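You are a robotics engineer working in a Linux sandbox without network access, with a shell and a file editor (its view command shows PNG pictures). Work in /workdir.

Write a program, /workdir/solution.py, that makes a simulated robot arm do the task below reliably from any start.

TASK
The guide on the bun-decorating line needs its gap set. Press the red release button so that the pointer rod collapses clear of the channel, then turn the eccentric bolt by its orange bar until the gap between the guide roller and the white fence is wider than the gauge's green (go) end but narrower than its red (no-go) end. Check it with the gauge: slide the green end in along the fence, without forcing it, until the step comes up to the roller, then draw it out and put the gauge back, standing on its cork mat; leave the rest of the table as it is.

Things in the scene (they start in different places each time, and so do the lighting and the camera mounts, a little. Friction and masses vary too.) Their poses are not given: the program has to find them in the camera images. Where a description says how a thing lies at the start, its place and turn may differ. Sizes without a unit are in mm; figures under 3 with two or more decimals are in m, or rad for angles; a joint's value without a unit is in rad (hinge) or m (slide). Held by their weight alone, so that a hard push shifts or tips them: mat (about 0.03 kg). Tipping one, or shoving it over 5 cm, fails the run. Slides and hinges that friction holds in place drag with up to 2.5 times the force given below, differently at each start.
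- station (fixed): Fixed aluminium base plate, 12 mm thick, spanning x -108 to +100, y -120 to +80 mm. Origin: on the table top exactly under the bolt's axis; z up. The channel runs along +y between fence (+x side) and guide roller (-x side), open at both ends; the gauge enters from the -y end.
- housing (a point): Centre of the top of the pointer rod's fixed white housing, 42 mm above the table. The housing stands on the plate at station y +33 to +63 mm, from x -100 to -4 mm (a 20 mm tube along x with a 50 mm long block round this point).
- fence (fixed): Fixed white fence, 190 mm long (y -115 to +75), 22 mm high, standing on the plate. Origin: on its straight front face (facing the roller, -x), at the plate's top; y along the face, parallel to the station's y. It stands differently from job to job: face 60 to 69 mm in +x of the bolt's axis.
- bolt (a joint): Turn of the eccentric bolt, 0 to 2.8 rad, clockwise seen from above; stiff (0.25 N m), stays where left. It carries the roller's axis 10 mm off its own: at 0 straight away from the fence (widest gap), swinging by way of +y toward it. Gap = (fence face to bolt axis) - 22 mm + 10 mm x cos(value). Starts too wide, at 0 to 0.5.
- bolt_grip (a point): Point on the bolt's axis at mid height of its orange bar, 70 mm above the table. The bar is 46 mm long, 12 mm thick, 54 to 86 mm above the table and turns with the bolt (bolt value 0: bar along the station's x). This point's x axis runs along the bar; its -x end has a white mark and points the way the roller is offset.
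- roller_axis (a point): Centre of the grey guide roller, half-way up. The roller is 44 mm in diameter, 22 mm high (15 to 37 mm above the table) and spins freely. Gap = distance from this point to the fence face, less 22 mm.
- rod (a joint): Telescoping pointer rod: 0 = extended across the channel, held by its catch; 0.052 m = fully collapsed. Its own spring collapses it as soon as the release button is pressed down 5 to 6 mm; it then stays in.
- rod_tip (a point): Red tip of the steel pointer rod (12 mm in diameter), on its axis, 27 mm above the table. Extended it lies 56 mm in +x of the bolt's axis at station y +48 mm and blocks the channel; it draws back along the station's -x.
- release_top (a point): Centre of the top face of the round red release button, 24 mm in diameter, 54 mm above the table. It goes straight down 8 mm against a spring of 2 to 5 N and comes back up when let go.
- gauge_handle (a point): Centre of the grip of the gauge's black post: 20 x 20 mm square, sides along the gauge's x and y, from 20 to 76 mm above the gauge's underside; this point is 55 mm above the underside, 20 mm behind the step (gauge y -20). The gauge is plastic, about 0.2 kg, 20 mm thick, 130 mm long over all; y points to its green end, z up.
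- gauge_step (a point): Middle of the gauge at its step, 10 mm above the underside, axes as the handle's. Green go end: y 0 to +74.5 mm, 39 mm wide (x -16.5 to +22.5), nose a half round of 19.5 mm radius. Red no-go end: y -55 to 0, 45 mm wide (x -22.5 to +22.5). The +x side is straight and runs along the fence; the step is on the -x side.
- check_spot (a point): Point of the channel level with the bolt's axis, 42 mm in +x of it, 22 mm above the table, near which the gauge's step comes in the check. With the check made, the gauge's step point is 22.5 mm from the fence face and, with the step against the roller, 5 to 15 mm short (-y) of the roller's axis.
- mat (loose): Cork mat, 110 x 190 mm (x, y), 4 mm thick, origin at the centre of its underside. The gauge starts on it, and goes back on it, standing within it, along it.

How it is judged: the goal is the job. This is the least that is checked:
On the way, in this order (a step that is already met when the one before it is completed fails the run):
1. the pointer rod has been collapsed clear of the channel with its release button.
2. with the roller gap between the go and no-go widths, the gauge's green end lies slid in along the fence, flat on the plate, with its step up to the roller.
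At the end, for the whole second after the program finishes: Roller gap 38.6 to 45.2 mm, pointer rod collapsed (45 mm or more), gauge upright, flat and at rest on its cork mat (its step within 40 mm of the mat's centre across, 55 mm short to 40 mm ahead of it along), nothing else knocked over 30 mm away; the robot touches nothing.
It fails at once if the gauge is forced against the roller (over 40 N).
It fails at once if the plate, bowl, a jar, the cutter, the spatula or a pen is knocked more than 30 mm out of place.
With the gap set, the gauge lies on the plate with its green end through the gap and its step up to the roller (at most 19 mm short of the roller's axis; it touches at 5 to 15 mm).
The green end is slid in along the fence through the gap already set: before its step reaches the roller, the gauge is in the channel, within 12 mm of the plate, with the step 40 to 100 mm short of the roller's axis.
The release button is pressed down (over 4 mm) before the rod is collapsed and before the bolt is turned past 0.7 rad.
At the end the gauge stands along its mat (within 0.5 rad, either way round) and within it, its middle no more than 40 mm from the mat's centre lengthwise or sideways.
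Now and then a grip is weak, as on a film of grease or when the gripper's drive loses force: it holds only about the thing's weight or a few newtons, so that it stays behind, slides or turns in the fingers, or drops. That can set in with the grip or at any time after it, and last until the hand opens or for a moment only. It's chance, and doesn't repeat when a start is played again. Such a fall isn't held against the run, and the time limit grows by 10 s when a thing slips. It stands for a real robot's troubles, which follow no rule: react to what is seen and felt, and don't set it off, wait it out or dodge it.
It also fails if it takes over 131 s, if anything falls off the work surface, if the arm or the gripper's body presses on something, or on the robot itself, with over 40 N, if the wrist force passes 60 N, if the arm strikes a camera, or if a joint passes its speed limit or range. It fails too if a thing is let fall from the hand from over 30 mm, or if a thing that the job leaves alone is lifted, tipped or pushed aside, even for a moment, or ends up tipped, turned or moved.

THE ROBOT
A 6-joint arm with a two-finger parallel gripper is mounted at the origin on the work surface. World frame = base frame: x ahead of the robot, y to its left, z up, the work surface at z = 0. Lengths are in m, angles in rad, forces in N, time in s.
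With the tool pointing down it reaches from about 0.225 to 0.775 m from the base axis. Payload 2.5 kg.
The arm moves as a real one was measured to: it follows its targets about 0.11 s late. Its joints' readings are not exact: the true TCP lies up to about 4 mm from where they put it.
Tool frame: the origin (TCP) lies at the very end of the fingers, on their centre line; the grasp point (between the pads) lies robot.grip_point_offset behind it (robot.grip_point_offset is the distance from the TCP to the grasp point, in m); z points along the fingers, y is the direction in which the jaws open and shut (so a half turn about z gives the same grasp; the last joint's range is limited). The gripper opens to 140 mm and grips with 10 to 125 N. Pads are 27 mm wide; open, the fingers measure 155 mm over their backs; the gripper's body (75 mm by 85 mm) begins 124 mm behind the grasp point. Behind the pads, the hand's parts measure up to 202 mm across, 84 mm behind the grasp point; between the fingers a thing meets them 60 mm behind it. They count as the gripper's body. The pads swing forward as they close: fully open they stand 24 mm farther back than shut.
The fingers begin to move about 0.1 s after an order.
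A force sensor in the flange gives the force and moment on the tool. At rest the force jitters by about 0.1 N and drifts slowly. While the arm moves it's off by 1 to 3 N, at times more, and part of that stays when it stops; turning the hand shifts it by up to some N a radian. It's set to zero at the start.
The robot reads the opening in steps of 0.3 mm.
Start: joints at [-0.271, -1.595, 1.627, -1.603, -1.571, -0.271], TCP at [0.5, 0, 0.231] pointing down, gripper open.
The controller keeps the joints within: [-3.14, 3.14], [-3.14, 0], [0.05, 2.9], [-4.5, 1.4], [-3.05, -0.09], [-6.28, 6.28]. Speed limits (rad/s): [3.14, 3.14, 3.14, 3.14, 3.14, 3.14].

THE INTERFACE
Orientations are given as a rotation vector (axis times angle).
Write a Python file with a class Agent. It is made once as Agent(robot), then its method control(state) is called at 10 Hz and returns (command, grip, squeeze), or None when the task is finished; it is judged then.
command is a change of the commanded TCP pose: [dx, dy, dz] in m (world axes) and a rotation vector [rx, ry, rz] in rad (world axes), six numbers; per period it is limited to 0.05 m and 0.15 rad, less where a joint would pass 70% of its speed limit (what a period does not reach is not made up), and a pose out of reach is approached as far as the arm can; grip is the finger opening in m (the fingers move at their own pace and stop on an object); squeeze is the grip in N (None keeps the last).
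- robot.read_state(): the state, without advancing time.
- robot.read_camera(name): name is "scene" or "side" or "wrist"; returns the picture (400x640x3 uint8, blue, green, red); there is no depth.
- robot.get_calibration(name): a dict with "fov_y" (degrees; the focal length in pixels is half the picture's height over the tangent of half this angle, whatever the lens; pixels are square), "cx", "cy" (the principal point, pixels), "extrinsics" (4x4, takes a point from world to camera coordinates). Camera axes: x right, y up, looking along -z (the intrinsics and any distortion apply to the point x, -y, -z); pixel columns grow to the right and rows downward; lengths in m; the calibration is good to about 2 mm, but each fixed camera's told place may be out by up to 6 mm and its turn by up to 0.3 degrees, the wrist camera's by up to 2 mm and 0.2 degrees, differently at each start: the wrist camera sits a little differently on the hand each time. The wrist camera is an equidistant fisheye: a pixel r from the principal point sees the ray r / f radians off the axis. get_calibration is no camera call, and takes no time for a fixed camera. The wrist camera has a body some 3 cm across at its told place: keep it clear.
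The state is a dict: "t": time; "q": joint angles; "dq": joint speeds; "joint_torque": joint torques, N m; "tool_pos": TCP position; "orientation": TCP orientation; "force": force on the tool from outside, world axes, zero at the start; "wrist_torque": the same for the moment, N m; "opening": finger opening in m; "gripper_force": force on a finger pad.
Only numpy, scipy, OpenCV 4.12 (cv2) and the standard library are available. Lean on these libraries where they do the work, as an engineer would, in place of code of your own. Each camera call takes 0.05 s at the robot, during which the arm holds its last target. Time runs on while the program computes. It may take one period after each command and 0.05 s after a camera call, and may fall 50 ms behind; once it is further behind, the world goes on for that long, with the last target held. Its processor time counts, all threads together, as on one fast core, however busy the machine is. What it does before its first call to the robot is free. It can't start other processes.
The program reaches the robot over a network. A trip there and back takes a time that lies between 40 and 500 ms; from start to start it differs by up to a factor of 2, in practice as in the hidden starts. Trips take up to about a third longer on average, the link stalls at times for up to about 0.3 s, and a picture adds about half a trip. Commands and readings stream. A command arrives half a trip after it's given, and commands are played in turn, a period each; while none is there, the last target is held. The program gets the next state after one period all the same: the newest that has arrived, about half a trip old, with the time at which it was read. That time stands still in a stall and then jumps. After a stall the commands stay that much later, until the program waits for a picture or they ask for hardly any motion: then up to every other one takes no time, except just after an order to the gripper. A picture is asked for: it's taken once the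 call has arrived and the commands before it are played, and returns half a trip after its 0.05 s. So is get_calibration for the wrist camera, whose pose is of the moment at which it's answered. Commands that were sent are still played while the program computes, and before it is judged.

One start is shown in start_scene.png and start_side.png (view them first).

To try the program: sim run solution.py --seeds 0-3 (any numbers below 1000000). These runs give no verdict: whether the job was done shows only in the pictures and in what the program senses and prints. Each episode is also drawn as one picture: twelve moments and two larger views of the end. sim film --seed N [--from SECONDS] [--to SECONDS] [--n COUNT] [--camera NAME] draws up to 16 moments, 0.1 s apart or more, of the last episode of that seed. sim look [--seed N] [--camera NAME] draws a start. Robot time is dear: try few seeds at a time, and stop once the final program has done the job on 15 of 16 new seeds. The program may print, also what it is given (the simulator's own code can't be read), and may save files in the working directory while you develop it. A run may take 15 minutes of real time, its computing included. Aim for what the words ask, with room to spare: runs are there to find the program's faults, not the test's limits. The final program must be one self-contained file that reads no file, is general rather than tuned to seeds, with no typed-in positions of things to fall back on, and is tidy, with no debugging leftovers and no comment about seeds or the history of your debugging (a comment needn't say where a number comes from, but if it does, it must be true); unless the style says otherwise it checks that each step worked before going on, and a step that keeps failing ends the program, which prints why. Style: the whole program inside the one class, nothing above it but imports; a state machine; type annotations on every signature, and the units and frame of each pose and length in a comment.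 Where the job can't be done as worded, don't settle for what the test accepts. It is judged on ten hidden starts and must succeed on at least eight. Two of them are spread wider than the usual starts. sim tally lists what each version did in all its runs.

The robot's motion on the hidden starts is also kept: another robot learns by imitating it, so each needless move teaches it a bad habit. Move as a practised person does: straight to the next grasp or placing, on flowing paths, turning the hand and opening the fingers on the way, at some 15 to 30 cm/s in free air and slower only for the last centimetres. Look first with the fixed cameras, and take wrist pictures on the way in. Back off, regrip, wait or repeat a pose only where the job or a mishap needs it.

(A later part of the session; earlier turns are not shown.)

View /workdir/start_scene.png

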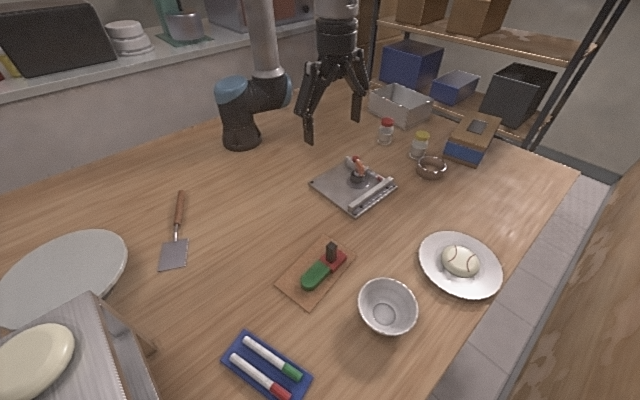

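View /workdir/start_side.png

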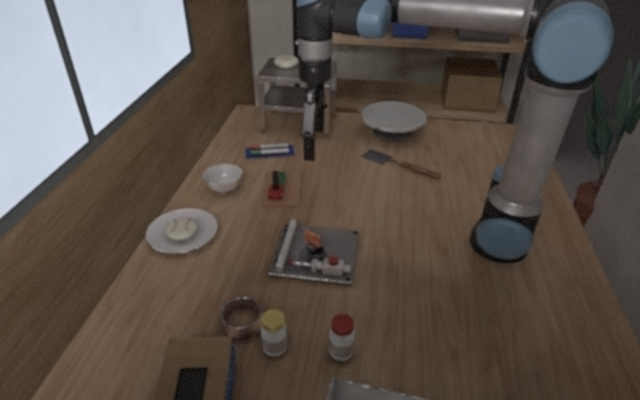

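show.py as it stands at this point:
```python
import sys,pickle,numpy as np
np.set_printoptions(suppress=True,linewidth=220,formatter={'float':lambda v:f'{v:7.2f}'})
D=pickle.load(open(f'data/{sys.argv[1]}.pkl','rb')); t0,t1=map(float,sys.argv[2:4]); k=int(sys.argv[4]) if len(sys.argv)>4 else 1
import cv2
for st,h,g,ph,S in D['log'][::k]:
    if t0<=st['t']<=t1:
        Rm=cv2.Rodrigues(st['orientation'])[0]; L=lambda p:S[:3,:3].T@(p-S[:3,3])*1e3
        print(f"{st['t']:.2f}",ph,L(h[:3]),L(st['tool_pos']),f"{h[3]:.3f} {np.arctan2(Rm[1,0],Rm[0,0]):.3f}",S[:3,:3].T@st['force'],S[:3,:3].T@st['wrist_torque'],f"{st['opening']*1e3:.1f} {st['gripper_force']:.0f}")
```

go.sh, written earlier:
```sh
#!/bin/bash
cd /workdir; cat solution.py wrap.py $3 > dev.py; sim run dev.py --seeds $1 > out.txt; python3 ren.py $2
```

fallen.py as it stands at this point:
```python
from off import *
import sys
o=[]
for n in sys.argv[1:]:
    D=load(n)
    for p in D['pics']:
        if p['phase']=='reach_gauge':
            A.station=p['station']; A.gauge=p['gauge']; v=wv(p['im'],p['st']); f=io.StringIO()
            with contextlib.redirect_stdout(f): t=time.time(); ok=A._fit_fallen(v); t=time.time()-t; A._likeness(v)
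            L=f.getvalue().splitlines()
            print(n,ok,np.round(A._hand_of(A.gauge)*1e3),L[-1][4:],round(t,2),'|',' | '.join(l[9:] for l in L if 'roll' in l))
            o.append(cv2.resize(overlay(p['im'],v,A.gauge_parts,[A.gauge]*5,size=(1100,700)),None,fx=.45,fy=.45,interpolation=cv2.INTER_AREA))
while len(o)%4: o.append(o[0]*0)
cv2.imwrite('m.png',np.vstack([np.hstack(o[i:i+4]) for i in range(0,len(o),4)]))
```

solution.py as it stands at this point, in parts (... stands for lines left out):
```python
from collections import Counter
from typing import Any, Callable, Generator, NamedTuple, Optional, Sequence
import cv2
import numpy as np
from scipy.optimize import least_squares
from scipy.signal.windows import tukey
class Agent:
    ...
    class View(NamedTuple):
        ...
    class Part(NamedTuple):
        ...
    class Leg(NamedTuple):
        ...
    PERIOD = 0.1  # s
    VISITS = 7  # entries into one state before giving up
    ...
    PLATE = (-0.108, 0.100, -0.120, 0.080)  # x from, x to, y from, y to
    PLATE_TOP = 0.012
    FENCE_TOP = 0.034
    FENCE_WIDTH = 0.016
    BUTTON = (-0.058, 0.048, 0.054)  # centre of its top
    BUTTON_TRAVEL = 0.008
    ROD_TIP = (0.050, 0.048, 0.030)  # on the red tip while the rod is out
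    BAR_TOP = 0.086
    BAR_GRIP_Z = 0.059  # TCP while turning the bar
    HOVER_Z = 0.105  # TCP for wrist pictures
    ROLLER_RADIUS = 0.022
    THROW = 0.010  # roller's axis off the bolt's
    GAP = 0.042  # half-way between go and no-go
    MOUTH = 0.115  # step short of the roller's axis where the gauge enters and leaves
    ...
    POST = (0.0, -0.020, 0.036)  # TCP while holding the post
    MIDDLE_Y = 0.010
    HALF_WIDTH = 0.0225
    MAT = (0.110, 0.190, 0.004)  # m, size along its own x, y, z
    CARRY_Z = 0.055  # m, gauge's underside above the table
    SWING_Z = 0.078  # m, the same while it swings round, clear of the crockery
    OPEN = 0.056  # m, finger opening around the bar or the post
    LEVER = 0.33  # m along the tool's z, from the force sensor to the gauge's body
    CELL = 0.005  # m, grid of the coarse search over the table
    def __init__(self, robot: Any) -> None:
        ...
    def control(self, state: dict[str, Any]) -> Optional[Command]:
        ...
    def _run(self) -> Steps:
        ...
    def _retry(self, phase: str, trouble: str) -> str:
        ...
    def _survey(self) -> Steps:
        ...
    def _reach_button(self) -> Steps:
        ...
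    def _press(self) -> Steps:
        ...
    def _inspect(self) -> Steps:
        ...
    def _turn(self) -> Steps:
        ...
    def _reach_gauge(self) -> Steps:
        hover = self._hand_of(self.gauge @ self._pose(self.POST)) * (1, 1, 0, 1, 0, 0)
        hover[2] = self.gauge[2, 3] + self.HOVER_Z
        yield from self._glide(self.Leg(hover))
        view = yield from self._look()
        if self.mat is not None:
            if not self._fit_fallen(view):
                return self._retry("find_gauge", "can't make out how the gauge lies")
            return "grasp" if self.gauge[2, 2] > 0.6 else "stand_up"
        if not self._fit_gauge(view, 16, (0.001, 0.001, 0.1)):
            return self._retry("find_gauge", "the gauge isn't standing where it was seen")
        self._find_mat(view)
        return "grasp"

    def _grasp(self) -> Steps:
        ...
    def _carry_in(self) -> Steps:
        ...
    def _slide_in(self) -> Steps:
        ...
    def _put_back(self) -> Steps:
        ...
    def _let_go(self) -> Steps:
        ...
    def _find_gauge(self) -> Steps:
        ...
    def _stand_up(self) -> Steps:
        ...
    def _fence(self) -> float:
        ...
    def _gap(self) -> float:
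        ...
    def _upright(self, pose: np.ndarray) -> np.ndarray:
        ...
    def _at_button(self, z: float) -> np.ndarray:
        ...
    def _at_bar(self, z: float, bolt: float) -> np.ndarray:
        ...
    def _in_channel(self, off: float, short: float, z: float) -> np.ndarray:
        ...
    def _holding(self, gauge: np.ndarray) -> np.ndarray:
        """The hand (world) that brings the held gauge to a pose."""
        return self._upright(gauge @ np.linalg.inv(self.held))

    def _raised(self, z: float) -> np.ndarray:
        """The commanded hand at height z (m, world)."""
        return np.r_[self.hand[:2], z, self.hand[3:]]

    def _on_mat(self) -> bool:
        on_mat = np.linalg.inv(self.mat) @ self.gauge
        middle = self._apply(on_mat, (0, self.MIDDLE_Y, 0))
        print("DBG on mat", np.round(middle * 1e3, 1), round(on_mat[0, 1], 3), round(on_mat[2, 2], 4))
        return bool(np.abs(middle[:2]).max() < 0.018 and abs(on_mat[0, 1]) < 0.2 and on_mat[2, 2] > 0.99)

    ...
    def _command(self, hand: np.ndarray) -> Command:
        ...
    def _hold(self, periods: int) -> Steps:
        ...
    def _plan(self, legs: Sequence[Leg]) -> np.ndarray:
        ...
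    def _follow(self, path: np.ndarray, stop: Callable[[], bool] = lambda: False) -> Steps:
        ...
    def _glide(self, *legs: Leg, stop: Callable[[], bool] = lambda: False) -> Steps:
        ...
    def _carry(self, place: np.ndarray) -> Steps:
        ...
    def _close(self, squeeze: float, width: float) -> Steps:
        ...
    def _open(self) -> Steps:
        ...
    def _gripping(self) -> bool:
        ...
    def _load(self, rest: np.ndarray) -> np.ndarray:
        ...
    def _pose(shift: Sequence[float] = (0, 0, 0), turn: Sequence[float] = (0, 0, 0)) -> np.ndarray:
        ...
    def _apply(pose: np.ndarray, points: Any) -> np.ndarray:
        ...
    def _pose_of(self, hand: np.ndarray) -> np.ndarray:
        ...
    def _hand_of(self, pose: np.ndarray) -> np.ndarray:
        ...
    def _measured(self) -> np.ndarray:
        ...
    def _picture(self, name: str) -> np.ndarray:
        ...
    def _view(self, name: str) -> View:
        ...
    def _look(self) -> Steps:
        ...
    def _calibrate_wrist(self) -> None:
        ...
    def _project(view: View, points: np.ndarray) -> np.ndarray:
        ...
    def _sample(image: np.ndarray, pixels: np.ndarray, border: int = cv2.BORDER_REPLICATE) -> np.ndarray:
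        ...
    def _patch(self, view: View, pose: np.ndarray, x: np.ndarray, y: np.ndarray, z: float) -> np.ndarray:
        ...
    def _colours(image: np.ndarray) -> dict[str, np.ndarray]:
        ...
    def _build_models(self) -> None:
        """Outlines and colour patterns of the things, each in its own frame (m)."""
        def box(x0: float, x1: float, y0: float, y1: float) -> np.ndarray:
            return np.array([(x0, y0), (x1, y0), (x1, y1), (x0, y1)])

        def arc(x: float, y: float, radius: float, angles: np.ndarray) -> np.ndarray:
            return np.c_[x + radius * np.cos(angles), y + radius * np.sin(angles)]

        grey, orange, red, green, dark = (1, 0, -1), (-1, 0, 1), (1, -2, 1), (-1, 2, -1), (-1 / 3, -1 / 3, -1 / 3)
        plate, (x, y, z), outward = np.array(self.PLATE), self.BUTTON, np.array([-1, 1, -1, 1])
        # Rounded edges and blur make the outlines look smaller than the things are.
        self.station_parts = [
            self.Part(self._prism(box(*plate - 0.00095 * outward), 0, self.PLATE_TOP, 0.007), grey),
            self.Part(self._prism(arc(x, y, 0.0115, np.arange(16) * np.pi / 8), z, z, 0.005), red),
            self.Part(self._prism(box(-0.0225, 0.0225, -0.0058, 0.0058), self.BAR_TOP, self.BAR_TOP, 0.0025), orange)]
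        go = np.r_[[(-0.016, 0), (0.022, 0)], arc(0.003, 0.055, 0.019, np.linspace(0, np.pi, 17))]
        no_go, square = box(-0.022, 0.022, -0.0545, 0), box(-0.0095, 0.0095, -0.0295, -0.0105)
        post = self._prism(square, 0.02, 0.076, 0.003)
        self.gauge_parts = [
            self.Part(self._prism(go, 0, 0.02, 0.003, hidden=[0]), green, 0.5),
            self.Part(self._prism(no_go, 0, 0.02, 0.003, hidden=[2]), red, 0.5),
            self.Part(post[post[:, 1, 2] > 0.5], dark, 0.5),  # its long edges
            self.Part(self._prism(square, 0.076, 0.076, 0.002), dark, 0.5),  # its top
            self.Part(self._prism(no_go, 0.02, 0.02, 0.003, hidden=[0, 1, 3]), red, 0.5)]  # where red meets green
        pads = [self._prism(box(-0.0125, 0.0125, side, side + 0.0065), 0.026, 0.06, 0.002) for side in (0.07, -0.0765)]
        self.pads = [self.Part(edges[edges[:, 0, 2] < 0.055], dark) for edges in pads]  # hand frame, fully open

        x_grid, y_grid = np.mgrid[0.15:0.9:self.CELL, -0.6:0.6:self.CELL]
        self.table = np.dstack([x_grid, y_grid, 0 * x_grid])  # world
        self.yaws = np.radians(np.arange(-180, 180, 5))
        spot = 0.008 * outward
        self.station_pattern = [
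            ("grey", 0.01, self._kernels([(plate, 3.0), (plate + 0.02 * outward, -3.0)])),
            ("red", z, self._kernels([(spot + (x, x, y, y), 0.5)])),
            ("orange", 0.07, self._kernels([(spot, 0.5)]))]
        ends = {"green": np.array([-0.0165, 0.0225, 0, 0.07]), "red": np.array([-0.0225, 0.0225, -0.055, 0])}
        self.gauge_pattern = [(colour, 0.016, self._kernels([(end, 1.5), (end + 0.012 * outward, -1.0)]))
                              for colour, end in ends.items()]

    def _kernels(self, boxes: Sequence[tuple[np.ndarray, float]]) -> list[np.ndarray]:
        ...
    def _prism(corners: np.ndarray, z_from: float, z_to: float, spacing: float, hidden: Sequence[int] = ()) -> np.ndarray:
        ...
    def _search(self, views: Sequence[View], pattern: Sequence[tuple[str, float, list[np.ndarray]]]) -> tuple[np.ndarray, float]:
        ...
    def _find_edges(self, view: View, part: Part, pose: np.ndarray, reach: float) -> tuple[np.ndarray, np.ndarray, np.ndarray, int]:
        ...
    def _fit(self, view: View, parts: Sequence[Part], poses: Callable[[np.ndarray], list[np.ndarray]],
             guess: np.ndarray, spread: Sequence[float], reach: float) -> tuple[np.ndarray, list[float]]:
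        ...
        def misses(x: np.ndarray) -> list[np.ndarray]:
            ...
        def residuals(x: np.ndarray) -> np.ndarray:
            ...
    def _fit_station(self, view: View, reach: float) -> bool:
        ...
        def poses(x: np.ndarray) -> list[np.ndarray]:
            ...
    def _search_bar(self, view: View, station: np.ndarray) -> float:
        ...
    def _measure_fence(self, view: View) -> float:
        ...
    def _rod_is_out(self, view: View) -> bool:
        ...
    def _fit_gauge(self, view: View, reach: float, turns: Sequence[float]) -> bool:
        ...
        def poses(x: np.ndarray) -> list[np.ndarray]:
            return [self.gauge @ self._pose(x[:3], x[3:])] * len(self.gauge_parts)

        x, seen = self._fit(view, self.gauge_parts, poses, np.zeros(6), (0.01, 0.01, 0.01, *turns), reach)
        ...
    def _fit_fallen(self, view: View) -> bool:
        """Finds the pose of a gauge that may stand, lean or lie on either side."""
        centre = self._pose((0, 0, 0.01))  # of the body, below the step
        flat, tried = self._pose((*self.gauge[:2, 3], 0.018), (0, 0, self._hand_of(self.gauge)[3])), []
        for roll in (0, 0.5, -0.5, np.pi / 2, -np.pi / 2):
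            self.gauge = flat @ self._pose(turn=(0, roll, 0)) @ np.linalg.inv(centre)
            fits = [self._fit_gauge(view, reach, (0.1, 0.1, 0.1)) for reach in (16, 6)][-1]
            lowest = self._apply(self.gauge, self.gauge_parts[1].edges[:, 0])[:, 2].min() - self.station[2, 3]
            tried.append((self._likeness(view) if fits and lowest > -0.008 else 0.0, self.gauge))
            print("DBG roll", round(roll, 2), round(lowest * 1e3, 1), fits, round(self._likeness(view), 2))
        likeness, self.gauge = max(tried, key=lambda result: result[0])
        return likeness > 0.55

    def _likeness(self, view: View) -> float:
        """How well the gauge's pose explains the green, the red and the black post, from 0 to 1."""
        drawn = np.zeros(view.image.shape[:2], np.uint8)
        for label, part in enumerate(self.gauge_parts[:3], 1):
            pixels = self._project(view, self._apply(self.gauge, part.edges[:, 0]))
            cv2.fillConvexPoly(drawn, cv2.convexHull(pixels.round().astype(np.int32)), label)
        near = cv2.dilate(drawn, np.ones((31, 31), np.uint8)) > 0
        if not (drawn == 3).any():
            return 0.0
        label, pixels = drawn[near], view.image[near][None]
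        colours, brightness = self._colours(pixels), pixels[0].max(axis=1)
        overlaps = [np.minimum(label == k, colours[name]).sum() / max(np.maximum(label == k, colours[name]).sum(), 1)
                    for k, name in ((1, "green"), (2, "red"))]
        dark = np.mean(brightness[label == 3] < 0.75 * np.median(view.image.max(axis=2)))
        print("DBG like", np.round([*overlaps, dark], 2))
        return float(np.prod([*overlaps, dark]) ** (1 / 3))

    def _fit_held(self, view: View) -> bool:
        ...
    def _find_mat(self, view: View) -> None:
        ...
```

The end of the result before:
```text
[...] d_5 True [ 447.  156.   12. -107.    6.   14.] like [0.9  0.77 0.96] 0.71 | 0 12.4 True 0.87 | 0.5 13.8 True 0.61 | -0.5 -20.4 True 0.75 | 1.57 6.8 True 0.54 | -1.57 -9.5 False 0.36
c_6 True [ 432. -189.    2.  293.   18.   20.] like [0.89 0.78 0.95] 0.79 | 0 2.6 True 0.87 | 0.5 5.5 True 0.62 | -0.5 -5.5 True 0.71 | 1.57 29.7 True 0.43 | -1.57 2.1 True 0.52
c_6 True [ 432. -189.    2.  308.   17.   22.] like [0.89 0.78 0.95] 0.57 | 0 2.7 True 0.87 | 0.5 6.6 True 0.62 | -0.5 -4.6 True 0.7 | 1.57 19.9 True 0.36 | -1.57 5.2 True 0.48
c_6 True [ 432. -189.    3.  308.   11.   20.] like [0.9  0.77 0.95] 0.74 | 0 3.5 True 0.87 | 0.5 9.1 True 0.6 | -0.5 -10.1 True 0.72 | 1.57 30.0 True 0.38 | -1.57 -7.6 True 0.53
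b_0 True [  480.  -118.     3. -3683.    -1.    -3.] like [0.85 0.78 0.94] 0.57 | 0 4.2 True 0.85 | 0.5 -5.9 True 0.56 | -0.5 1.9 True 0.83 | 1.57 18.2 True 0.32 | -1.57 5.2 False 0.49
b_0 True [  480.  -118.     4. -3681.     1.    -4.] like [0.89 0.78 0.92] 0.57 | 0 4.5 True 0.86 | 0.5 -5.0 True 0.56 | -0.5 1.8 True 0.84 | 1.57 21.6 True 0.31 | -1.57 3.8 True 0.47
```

```bash
cd /workdir; sed "s/__PLAN__/{'3d3dbd':[('carry_in','y>-290',3,.03)]}/" inj.py > inj_now.py; cat >> inj_now.py <<'E'
    def _carry_in(s):
        h=_hl.md5(s.D['pics'][0]['im'].tobytes()).hexdigest()[:6]
        side={'db30e5':1,'187cc9':-1}.get(h)
        if side and s.visits['carry_in']==1:
            H=s._pose_of(s.hand); up=s._raised(.08); up[1]+=.06; up[3]+=-1.2*(side>0)-.9
            t=s._hand_of(s._pose_of(up)@s._pose(turn=(0,side*1.0,0))); t[2]=.05
            yield from s._glide(s.Leg(s._raised(.08)),s.Leg(up),s.Leg(t))
            yield from s._hold(3)
            return 'let_go'
        return (yield from super()._carry_in())
E
./go.sh 1,3,7 e inj_now.py | cut -c1-170 | grep -v "fit station\|rod\|wrist \[\|scores\|fit gauge\|like\|DBG gap"
```

```text
seed 1: ran (42.54 s, 1.28 s of it while the program computed)
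  peaks (forces smoothed over 0.04 s; joint_speed as a share of its limit): {'wrist_N': 7.37, 'joint_speed': 0.34}
  printed:
    DBG turned to 1.5257811254385822
    DBG mat [-0.011 -0.002 -0.001 -0.06   0.     0.   ] 0.052908663
    INJECT carry_in 18.475 [-162. -290.  114.]
    19.4 s, carry_in: the gauge slipped on the way to the channel; going to let_go.
    DBG found [ 0.565 -0.185  0.    -1.745  0.     0.   ] 1.4439806938171387
    DBG roll 0 -1.3 True 0.85
    DBG roll 0.5 -6.6 True 0.66
    DBG roll -0.5 -23.3 True 0.7
    DBG roll 1.57 8.7 True 0.45
    DBG roll -1.57 7.5 True 0.46
    DBG check [40.2 -1.7 13.3] off 0.76 short 11.7 expected 10.8 True [ True False  True]
    DBG on mat [ 0.4 -0.7  2.1] 0.002 0.9999
    Done: gap set to 42.2 mm and checked, gauge back on its mat.
    FILE 3d3dbd
seed 3: ran (51.78 s, 1.97 s of it while the program computed)
  peaks (forces smoothed over 0.04 s; joint_speed as a share of its limit): {'wrist_N': 9.43, 'joint_speed': 0.53}
  printed:
    DBG turned to 1.3077741238864278
    DBG mat [ 0.005  0.007 -0.001 -0.15   0.     0.   ] 0.050662804
    DBG found [ 0.51  -0.225  0.    -2.007  0.     0.   ] 1.0701391696929932
    DBG roll 0 0.4 True 0.4
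    DBG roll 0.5 25.3 True 0.24
    DBG roll -0.5 -16.3 False 0.0
    DBG roll 1.57 10.1 True 0.88
    DBG roll -1.57 2.2 True 0.0
    DBG roll 0 3.6 True 0.89
    DBG roll 0.5 0.7 True 0.74
    DBG roll -0.5 -14.6 True 0.71
    DBG roll 1.57 12.8 False 0.6
    DBG roll -1.57 14.2 False 0.0
    DBG check [38.5 -1.  12. ] off 0.44 short 10.6 expected 11.2 True [ True False  True]
    DBG on mat [-0.9  1.3 -0.2] 0.009 0.9997
    Done: gap set to 41.9 mm and checked, gauge back on its mat.
    FILE db30e5
seed 7: ran (72.17 s, 3.31 s of it while the program computed)
  peaks (forces smoothed over 0.04 s; joint_speed as a share of its limit): {'wrist_N': 15.28, 'joint_speed': 0.7}
  printed:
    DBG turned to 1.4353828643283424
    DBG mat [ 0.007  0.01  -0.001 -0.03   0.    -0.   ] 0.033908997
    DBG found [ 0.53  -0.185  0.    -1.047 -0.     0.   ] 1.3633055686950684
    DBG roll 0 -0.0 False 0.54
    DBG roll 0.5 -5.0 False 0.31
    DBG roll -0.5 -31.4 True 0.77
    DBG roll 1.57 2.6 True 0.8
    DBG roll -1.57 -0.8 True 0.77
    26.3 s, stand_up: the fingers didn't grip the post; going to let_go.
    DBG found [ 0.53  -0.185  0.    -1.047 -0.     0.   ] 1.3102717399597168
    DBG roll 0 -8.8 True 0.58
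    DBG roll 0.5 -5.5 True 0.32
    DBG roll -0.5 -31.7 True 0.77
    DBG roll 1.57 4.2 True 0.79
    DBG roll -1.57 -0.7 True 0.77
    34.7 s, stand_up: the fingers didn't grip the post; going to let_go.
    DBG found [ 0.53  -0.185  0.    -1.047 -0.     0.   ] 1.3096051216125488
    DBG roll 0 -1.1 True 0.41
    DBG roll 0.5 -1.6 True 0.32
    DBG roll -0.5 -25.2 True 0.78
    DBG roll 1.57 3.0 True 0.75
    DBG roll -1.57 -3.0 True 0.79
    DBG roll 0 4.9 True 0.88
    DBG roll 0.5 8.2 True 0.62
    DBG roll -0.5 2.4 True 0.87
    DBG roll 1.57 -6.1 True 0.37
    DBG roll -1.57 6.9 True 0.39
    DBG check [40.   0.3 11.2] off 0.22 short 9.6 expected 10.9 True [ True False  True]
    DBG on mat [ 0.2  0.  -0.8] 0.001 0.9994
    Done: gap set to 42.1 mm and checked, gauge back on its mat.
    FILE 187cc9
seed 1 drawn, picture: /workdir/pics/film_33_1.png
seed 3 drawn, picture: /workdir/pics/film_33_3.png
seed 7 drawn, picture: /workdir/pics/film_33_7.png
3 run
```

```bash
cd /workdir; python3 fallen.py e_3 e_7 | cut -c1-230;  python3 show.py e_7 36 50 4 | cut -c1-150; sim film --seed 7 --from 39 --to 52 --n 12 --camera scene
```

View /workdir/m.png

```text
e_3 True [ 488. -266.    4.  155.    5.   11.] like [0.88 0.76 0.98] 0.4 | 0 5.0 True 0.87 | 0.5 5.7 True 0.62 | -0.5 0.0 True 0.8 | 1.57 47.3 False 0.4 | -1.57 -9.9 True 0.8
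e_3 True [  514.  -222.    33. -2151.  1514.  -830.] like [0.76 0.89 1.  ] 0.49 | 0 0.4 True 0.4 | 0.5 25.3 True 0.24 | -0.5 -16.3 False 0.0 | 1.57 10.1 True 0.88 | -1.57 2.2 True 0.0
e_3 True [  481.  -258.     3. -1966.    24.    -4.] like [0.91 0.79 0.96] 0.5 | 0 3.6 True 0.89 | 0.5 0.7 True 0.74 | -0.5 -14.6 True 0.71 | 1.57 12.8 False 0.6 | -1.57 14.2 False 0.0
e_7 True [ 511. -242.    2. -110.   15.   18.] like [0.91 0.75 0.97] 0.47 | 0 3.2 True 0.87 | 0.5 6.1 True 0.62 | -0.5 -7.7 True 0.71 | 1.57 9.9 True 0.51 | -1.57 0.2 True 0.72
e_7 True [  527.  -182.    25. -1183.  1540.   757.] like [0.75 0.68 1.  ] 0.38 | 0 -0.0 False 0.54 | 0.5 -5.0 False 0.31 | -0.5 -31.4 True 0.77 | 1.57 2.6 True 0.8 | -1.57 -0.8 True 0.77
e_7 True [  527.  -182.    27. -1166.  1558.   753.] like [0.74 0.65 1.  ] 0.4 | 0 -8.8 True 0.58 | 0.5 -5.5 True 0.32 | -0.5 -31.7 True 0.77 | 1.57 4.2 True 0.79 | -1.57 -0.7 True 0.77
e_7 True [  541.  -200.    17.  -994. -1441.  -735.] like [0.71 0.82 0.83] 0.43 | 0 -1.1 True 0.41 | 0.5 -1.6 True 0.32 | -0.5 -25.2 True 0.78 | 1.57 3.0 True 0.75 | -1.57 -3.0 True 0.79
e_7 True [ 533. -232.    3. 1158.   -5.    6.] like [0.91 0.78 0.96] 0.46 | 0 4.9 True 0.88 | 0.5 8.2 True 0.62 | -0.5 2.4 True 0.87 | 1.57 -6.1 True 0.37 | -1.57 6.9 True 0.39
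36.15 let_go [  55.66 -380.23  131.99] [  57.19 -380.98  120.04] -1.129 -1.149 [   0.90   -3.76   -0.55] [  -1.12   -0.79   -0.01] 55.9 0
36.57 find_gauge [  55.66 -380.23  131.99] [  57.31 -381.04  131.72] -1.129 -1.131 [  -0.48   -3.22   -0.38] [  -0.55   -0.36   -0.03] 55.9 0
38.19 reach_gauge [  36.68 -347.69  119.95] [  56.92 -380.66  132.11] -1.053 -1.128 [   0.25   -2.27    0.14] [  -0.10   -0.04   -0.03] 55.9 0
38.59 stand_up [  35.11 -345.00  118.99] [  41.31 -353.79  122.14] -1.054 -1.065 [  -0.34   -0.69   -0.69] [   0.15    0.10   -0.03] 55.9 0
39.88 stand_up [  31.04 -337.07  118.99] [  36.42 -345.50  119.10] -1.467 -1.048 [   0.42   -2.12    0.48] [  -0.08   -0.06   -0.02] 55.9 0
40.29 stand_up [  25.93 -327.13  118.99] [  33.56 -339.97  119.07] -1.984 -1.337 [  -1.25   -3.23    0.32] [  -0.12   -0.02   -0.03] 55.9 0
40.70 stand_up [  20.83 -317.20  118.99] [  28.39 -329.88  119.11] -2.502 -1.862 [  -0.98   -3.31    0.46] [  -0.12    0.04   -0.03] 55.9 0
41.12 stand_up [  15.73 -307.27  118.99] [  23.27 -319.94  119.10] -3.019 -2.380 [  -1.09   -3.88    0.39] [  -0.13    0.06   -0.03] 55.9 0
41.52 stand_up [  10.62 -297.33  118.99] [  18.20 -310.01  119.14] -3.537 -2.897 [  -3.90   -1.91   -0.79] [  -0.07    0.13   -0.03] 55.9 0
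41.89 stand_up [   5.52 -287.40  118.99] [  13.49 -300.89  119.11] -4.054 2.911 [  -2.66   -3.37   -0.54] [  -0.05    0.11    0.00] 55.9 0
42.33 stand_up [   3.93 -284.32   94.57] [   8.27 -290.67  119.13] -4.215 2.383 [  -3.86   -1.83   -0.22] [   0.03    0.14    0.00] 55.9 0
42.71 stand_up [   4.93 -286.47   66.54] [   5.97 -286.15  117.06] -4.215 2.123 [  -2.90   -0.36    0.35] [   0.02    0.10    0.00] 55.9 0
43.13 stand_up [  14.61 -307.26   31.76] [   5.74 -285.00   78.41] -4.215 2.098 [  -2.73    0.66   -1.02] [   1.02    0.56   -0.02] 55.9 0
43.36 stand_up [  20.10 -319.07   12.00] [   6.02 -286.27   66.99] -4.215 2.111 [  -4.54    1.20   -0.63] [   1.07    0.60   -0.05] 55.9 0
43.93 stand_up [  20.10 -319.07   12.00] [  19.28 -315.07   19.45] -4.215 2.111 [  -2.90   -0.59   -2.07] [   1.01    0.54   -0.04] 55.9 0
44.33 stand_up [  20.10 -319.07   12.00] [  21.33 -319.52   12.10] -4.215 2.111 [  -9.72   -1.56    1.02] [   0.31    2.12   -1.32] 23.4 3
44.72 stand_up [  20.10 -319.07   41.60] [  21.42 -319.58   12.23] -4.215 2.111 [  -3.55   -0.05    0.16] [   0.76    0.50   -0.11] 18.3 42
45.13 stand_up [  20.10 -319.07   97.39] [  21.00 -319.15   21.91] -4.215 2.104 [  -3.50    1.13   -5.52] [   1.56    0.91   -0.03] 18.3 41
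45.52 stand_up [  21.42 -321.00  126.99] [  21.61 -319.60   74.35] -4.161 2.079 [  -2.90   -0.35   -4.83] [   0.80    0.57   -0.02] 18.3 41
45.92 stand_up [  33.26 -338.21  126.99] [  21.59 -319.96  122.84] -3.677 2.073 [  -2.98   -1.05   -2.50] [   0.10    0.26    0.01] 18.3 41
46.33 stand_up [  45.74 -356.36  126.99] [  29.35 -331.30  126.81] -3.167 2.405 [  -3.62   -1.01   -3.26] [   0.04    0.26    0.01] 18.3 41
46.73 stand_up [  58.22 -374.51  126.99] [  42.08 -349.83  126.83] -2.657 2.925 [  -4.27   -2.10   -2.62] [  -0.06    0.27   -0.02] 18.3 41
47.08 stand_up [  70.70 -392.66  126.99] [  52.76 -365.36  126.84] -2.148 -2.923 [  -3.21   -2.09   -3.01] [  -0.15    0.22   -0.01] 18.3 41
47.52 stand_up [  74.50 -398.19  120.85] [  66.82 -385.79  126.85] -1.992 -2.349 [  -1.46   -2.28   -3.47] [  -0.23    0.10   -0.03] 18.3 41
47.91 stand_up [  74.50 -398.19  101.12] [  75.25 -398.55  125.84] -1.992 -2.004 [  -1.87   -3.18   -1.77] [  -0.29    0.03   -0.03] 18.3 41
48.32 stand_up [  74.50 -398.19   81.40] [  75.17 -398.68  108.55] -1.992 -1.990 [  -1.29   -1.84   -1.96] [   0.72   -0.29   -0.02] 18.3 41
48.73 stand_up [  74.50 -398.19   70.88] [  74.94 -398.76   88.12] -1.992 -1.990 [  -0.45   -0.90   -1.54] [   1.73   -0.61   -0.05] 18.3 41
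49.12 stand_up [  74.50 -398.19   56.75] [  75.44 -398.22   74.11] -1.992 -1.987 [  -0.91   -1.21   -2.61] [   2.32   -0.78   -0.02] 18.3 41
49.52 stand_up [  74.50 -398.19   55.25] [  75.62 -398.50   61.62] -1.992 -1.989 [  -0.65   -1.35   -1.97] [   2.29   -0.76   -0.02] 18.3 41
49.92 stand_up [  74.50 -398.19   55.94] [  75.60 -398.50   55.01] -1.992 -1.989 [   0.25   -1.03   -1.64] [   2.25   -0.77    0.01] 18.3 41
picture: /workdir/pics/part_1_7.png
```

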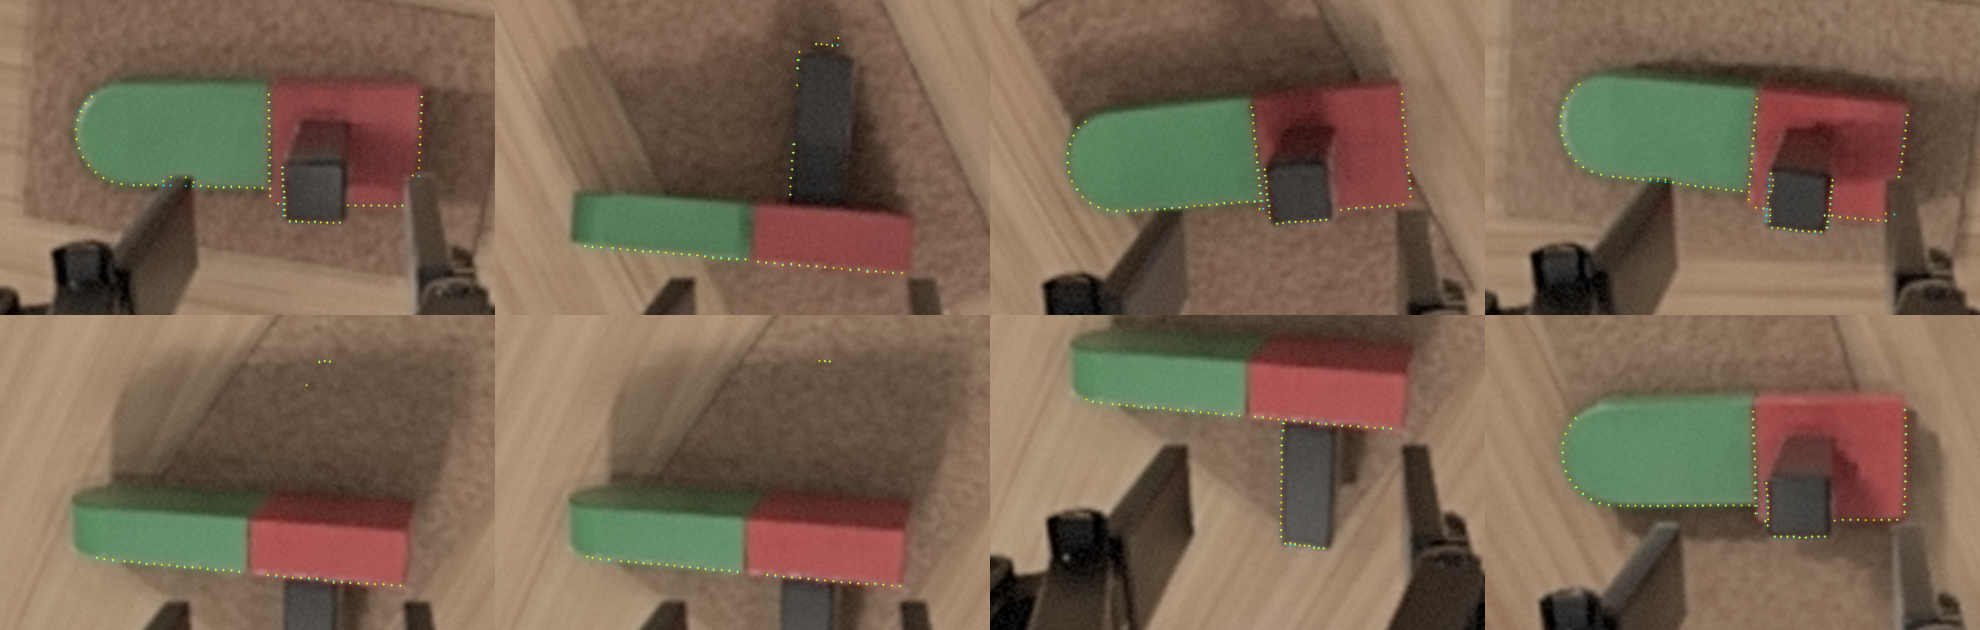

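```bash
cd /workdir; python3 - <<'E'
s=open('solution.py').read()
def rep(a,b):
    global s
    assert s.count(a)==1,(a,s.count(a)); s=s.replace(a,b)
a=s.index("        no_go, square = box"); b=s.index("        pads = [self._prism")
s=s[:a]+'''        square = box(-0.0095, 0.0095, -0.0295, -0.0105)
        self.lying_parts = [self.Part(self._prism(go, 0, 0.02, 0.003, hidden=[0]), green),
                            self.Part(self._prism(box(-0.022, 0.022, -0.0545, 0), 0, 0.02, 0.003), red),
                            self.Part(self._prism(square, 0.02, 0.076, 0.003), dark)]
        self.standing_parts = [part._replace(grazing=0.5) for part in self.lying_parts[:2]]
        self.standing_parts.append(self.Part(self._prism(square, 0.076, 0.076, 0.002), dark))
'''+s[b:]
rep('''            return [self.gauge @ self._pose(x[:3], x[3:])] * len(self.gauge_parts)

        x, seen = self._fit(view, self.gauge_parts,''','''            return [self.gauge @ self._pose(x[:3], x[3:])] * len(parts)

        parts = self.standing_parts if self._standing() else self.lying_parts
        x, seen = self._fit(view, parts,''')
rep('"grasp" if self.gauge[2, 2] > 0.6 else','"grasp" if self._standing() else')
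rep('''    def _on_mat(self)''','''    def _standing(self) -> bool:
        return bool(self.gauge[2, 2] > 0.6)

    def _on_mat(self)''')
rep("self.gauge_parts[1].edges","self.lying_parts[1].edges")
rep("self.gauge_parts[:3]","self.lying_parts")
rep('''        dark = np.mean(brightness[label == 3] < 0.75 * np.median(view.image.max(axis=2)))
''','''        # The post's sides mirror the red body; a shadow on the table is brown.
        black = (brightness < 0.75 * np.median(view.image.max(axis=2))) * np.maximum(colours["grey"], colours["red"])[0]
        dark = black[label == 3].mean()
''')
open('solution.py','w').write(s)
E
sed -i 's/A.gauge_parts,/A.standing_parts if A._standing() else A.lying_parts,/' fallen.py; python3 fallen.py e_3 e_7 e_1 d_2 d_4 d_5| cut -c1-230
```

View /workdir/m.png

```text
e_3 True [ 488. -266.    4.  156.    5.   18.] like [0.89 0.74 0.78] 0.66 | 0 5.1 True 0.8 | 0.5 -3.6 True 0.51 | -0.5 -0.8 True 0.71 | 1.57 -14.5 True 0.47 | -1.57 -12.6 True 0.72
e_3 True [  518.  -220.    24. -2085.  1550.  -873.] like [0.85 0.84 0.87] 0.58 | 0 0.8 True 0.3 | 0.5 24.9 True 0.3 | -0.5 -18.7 False 0.0 | 1.57 -0.3 True 0.85 | -1.57 1.5 True 0.0
e_3 True [  481.  -258.     3. -1967.    25.    -5.] like [0.93 0.75 0.81] 0.57 | 0 3.7 True 0.82 | 0.5 -3.6 True 0.77 | -0.5 -8.0 True 0.62 | 1.57 -8.3 True 0.55 | -1.57 -15.9 True 0.67
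e_7 True [ 511. -242.    3. -111.   14.   24.] like [0.91 0.74 0.83] 0.66 | 0 3.6 True 0.83 | 0.5 6.1 True 0.54 | -0.5 -12.7 True 0.66 | 1.57 -4.2 True 0.46 | -1.57 -1.7 True 0.68
e_7 False [  539.  -195.     1. -1087.  -158.  -133.] like [0.5  0.41 0.46] 0.55 | 0 -3.7 True 0.46 | 0.5 -21.0 True 0.3 | -0.5 -23.3 True 0.69 | 1.57 -11.6 True 0.45 | -1.57 -19.4 True 0.69
e_7 False [  530.  -177.    22. -1205.  1658.   775.] like [0.81 0.65 0.19] 0.68 | 0 -4.1 True 0.46 | 0.5 24.5 True 0.29 | -0.5 -17.6 True 0.69 | 1.57 -2.5 True 0.46 | -1.57 -8.3 True 0.7
e_7 True [  536.  -193.    11. -1065. -1158.  -544.] like [0.77 0.66 0.68] 0.52 | 0 -3.8 True 0.46 | 0.5 -35.9 True 0.31 | -0.5 -19.6 True 0.69 | 1.57 -6.8 True 0.46 | -1.57 -7.8 True 0.7
e_7 True [ 533. -232.    4. 1158.   -8.    9.] like [0.93 0.77 0.79] 0.52 | 0 5.0 True 0.83 | 0.5 -4.6 True 0.6 | -0.5 -4.5 True 0.69 | 1.57 -9.7 True 0.4 | -1.57 -15.6 True 0.79
e_1 True [  387.  -359.     3. -3036.    12.  -298.] like [0.91 0.55 0.68] 0.55 | 0 3.5 True 0.59 | 0.5 -1.6 True 0.7 | -0.5 -5.7 True 0.55 | 1.57 -10.4 True 0.52 | -1.57 -12.5 True 0.57
e_1 True [  567.  -184.    -3. -1757.    18.   -11.] like [0.86 0.75 0.64] 0.55 | 0 -1.1 True 0.75 | 0.5 -2.1 True 0.45 | -0.5 -11.7 True 0.55 | 1.57 -11.5 True 0.44 | -1.57 -24.6 True 0.64
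d_2 True [ 470. -226.    2. -170.   16.   16.] like [0.86 0.74 0.78] 0.59 | 0 2.9 True 0.79 | 0.5 1.0 True 0.56 | -0.5 -13.7 True 0.63 | 1.57 -13.4 True 0.48 | -1.57 -12.0 True 0.73
d_2 True [ 505.  -36.    7. -215.  172.  -15.] like [0.94 0.68 0.68] 0.6 | 0 -0.8 True 0.76 | 0.5 8.2 True 0.55 | -0.5 -6.0 True 0.54 | 1.57 -2.1 True 0.46 | -1.57 -5.5 True 0.57
d_4 True [ 458. -120.    3.  -50.   13.   20.] like [0.87 0.76 0.78] 0.67 | 0 3.9 True 0.8 | 0.5 -1.8 True 0.58 | -0.5 -0.5 True 0.7 | 1.57 -11.8 True 0.43 | -1.57 -13.8 True 0.72
d_4 True [ 525.   32.    7. -107.  153.  -11.] like [0.9  0.72 0.65] 0.67 | 0 0.9 True 0.75 | 0.5 1.1 True 0.54 | -0.5 -12.4 True 0.58 | 1.57 -3.7 True 0.41 | -1.57 -15.2 True 0.56
d_5 True [ 453. -198.    2.  -57.   12.   16.] like [0.86 0.76 0.74] 0.66 | 0 2.3 True 0.78 | 0.5 5.5 True 0.44 | -0.5 -9.4 True 0.65 | 1.57 -8.8 True 0.4 | -1.57 -13.7 True 0.7
d_5 True [ 447.  156.   12. -107.    6.   17.] like [0.9  0.76 0.82] 0.53 | 0 12.5 True 0.83 | 0.5 13.8 True 0.55 | -0.5 -18.9 True 0.68 | 1.57 -22.3 True 0.59 | -1.57 -11.0 True 0.73
```

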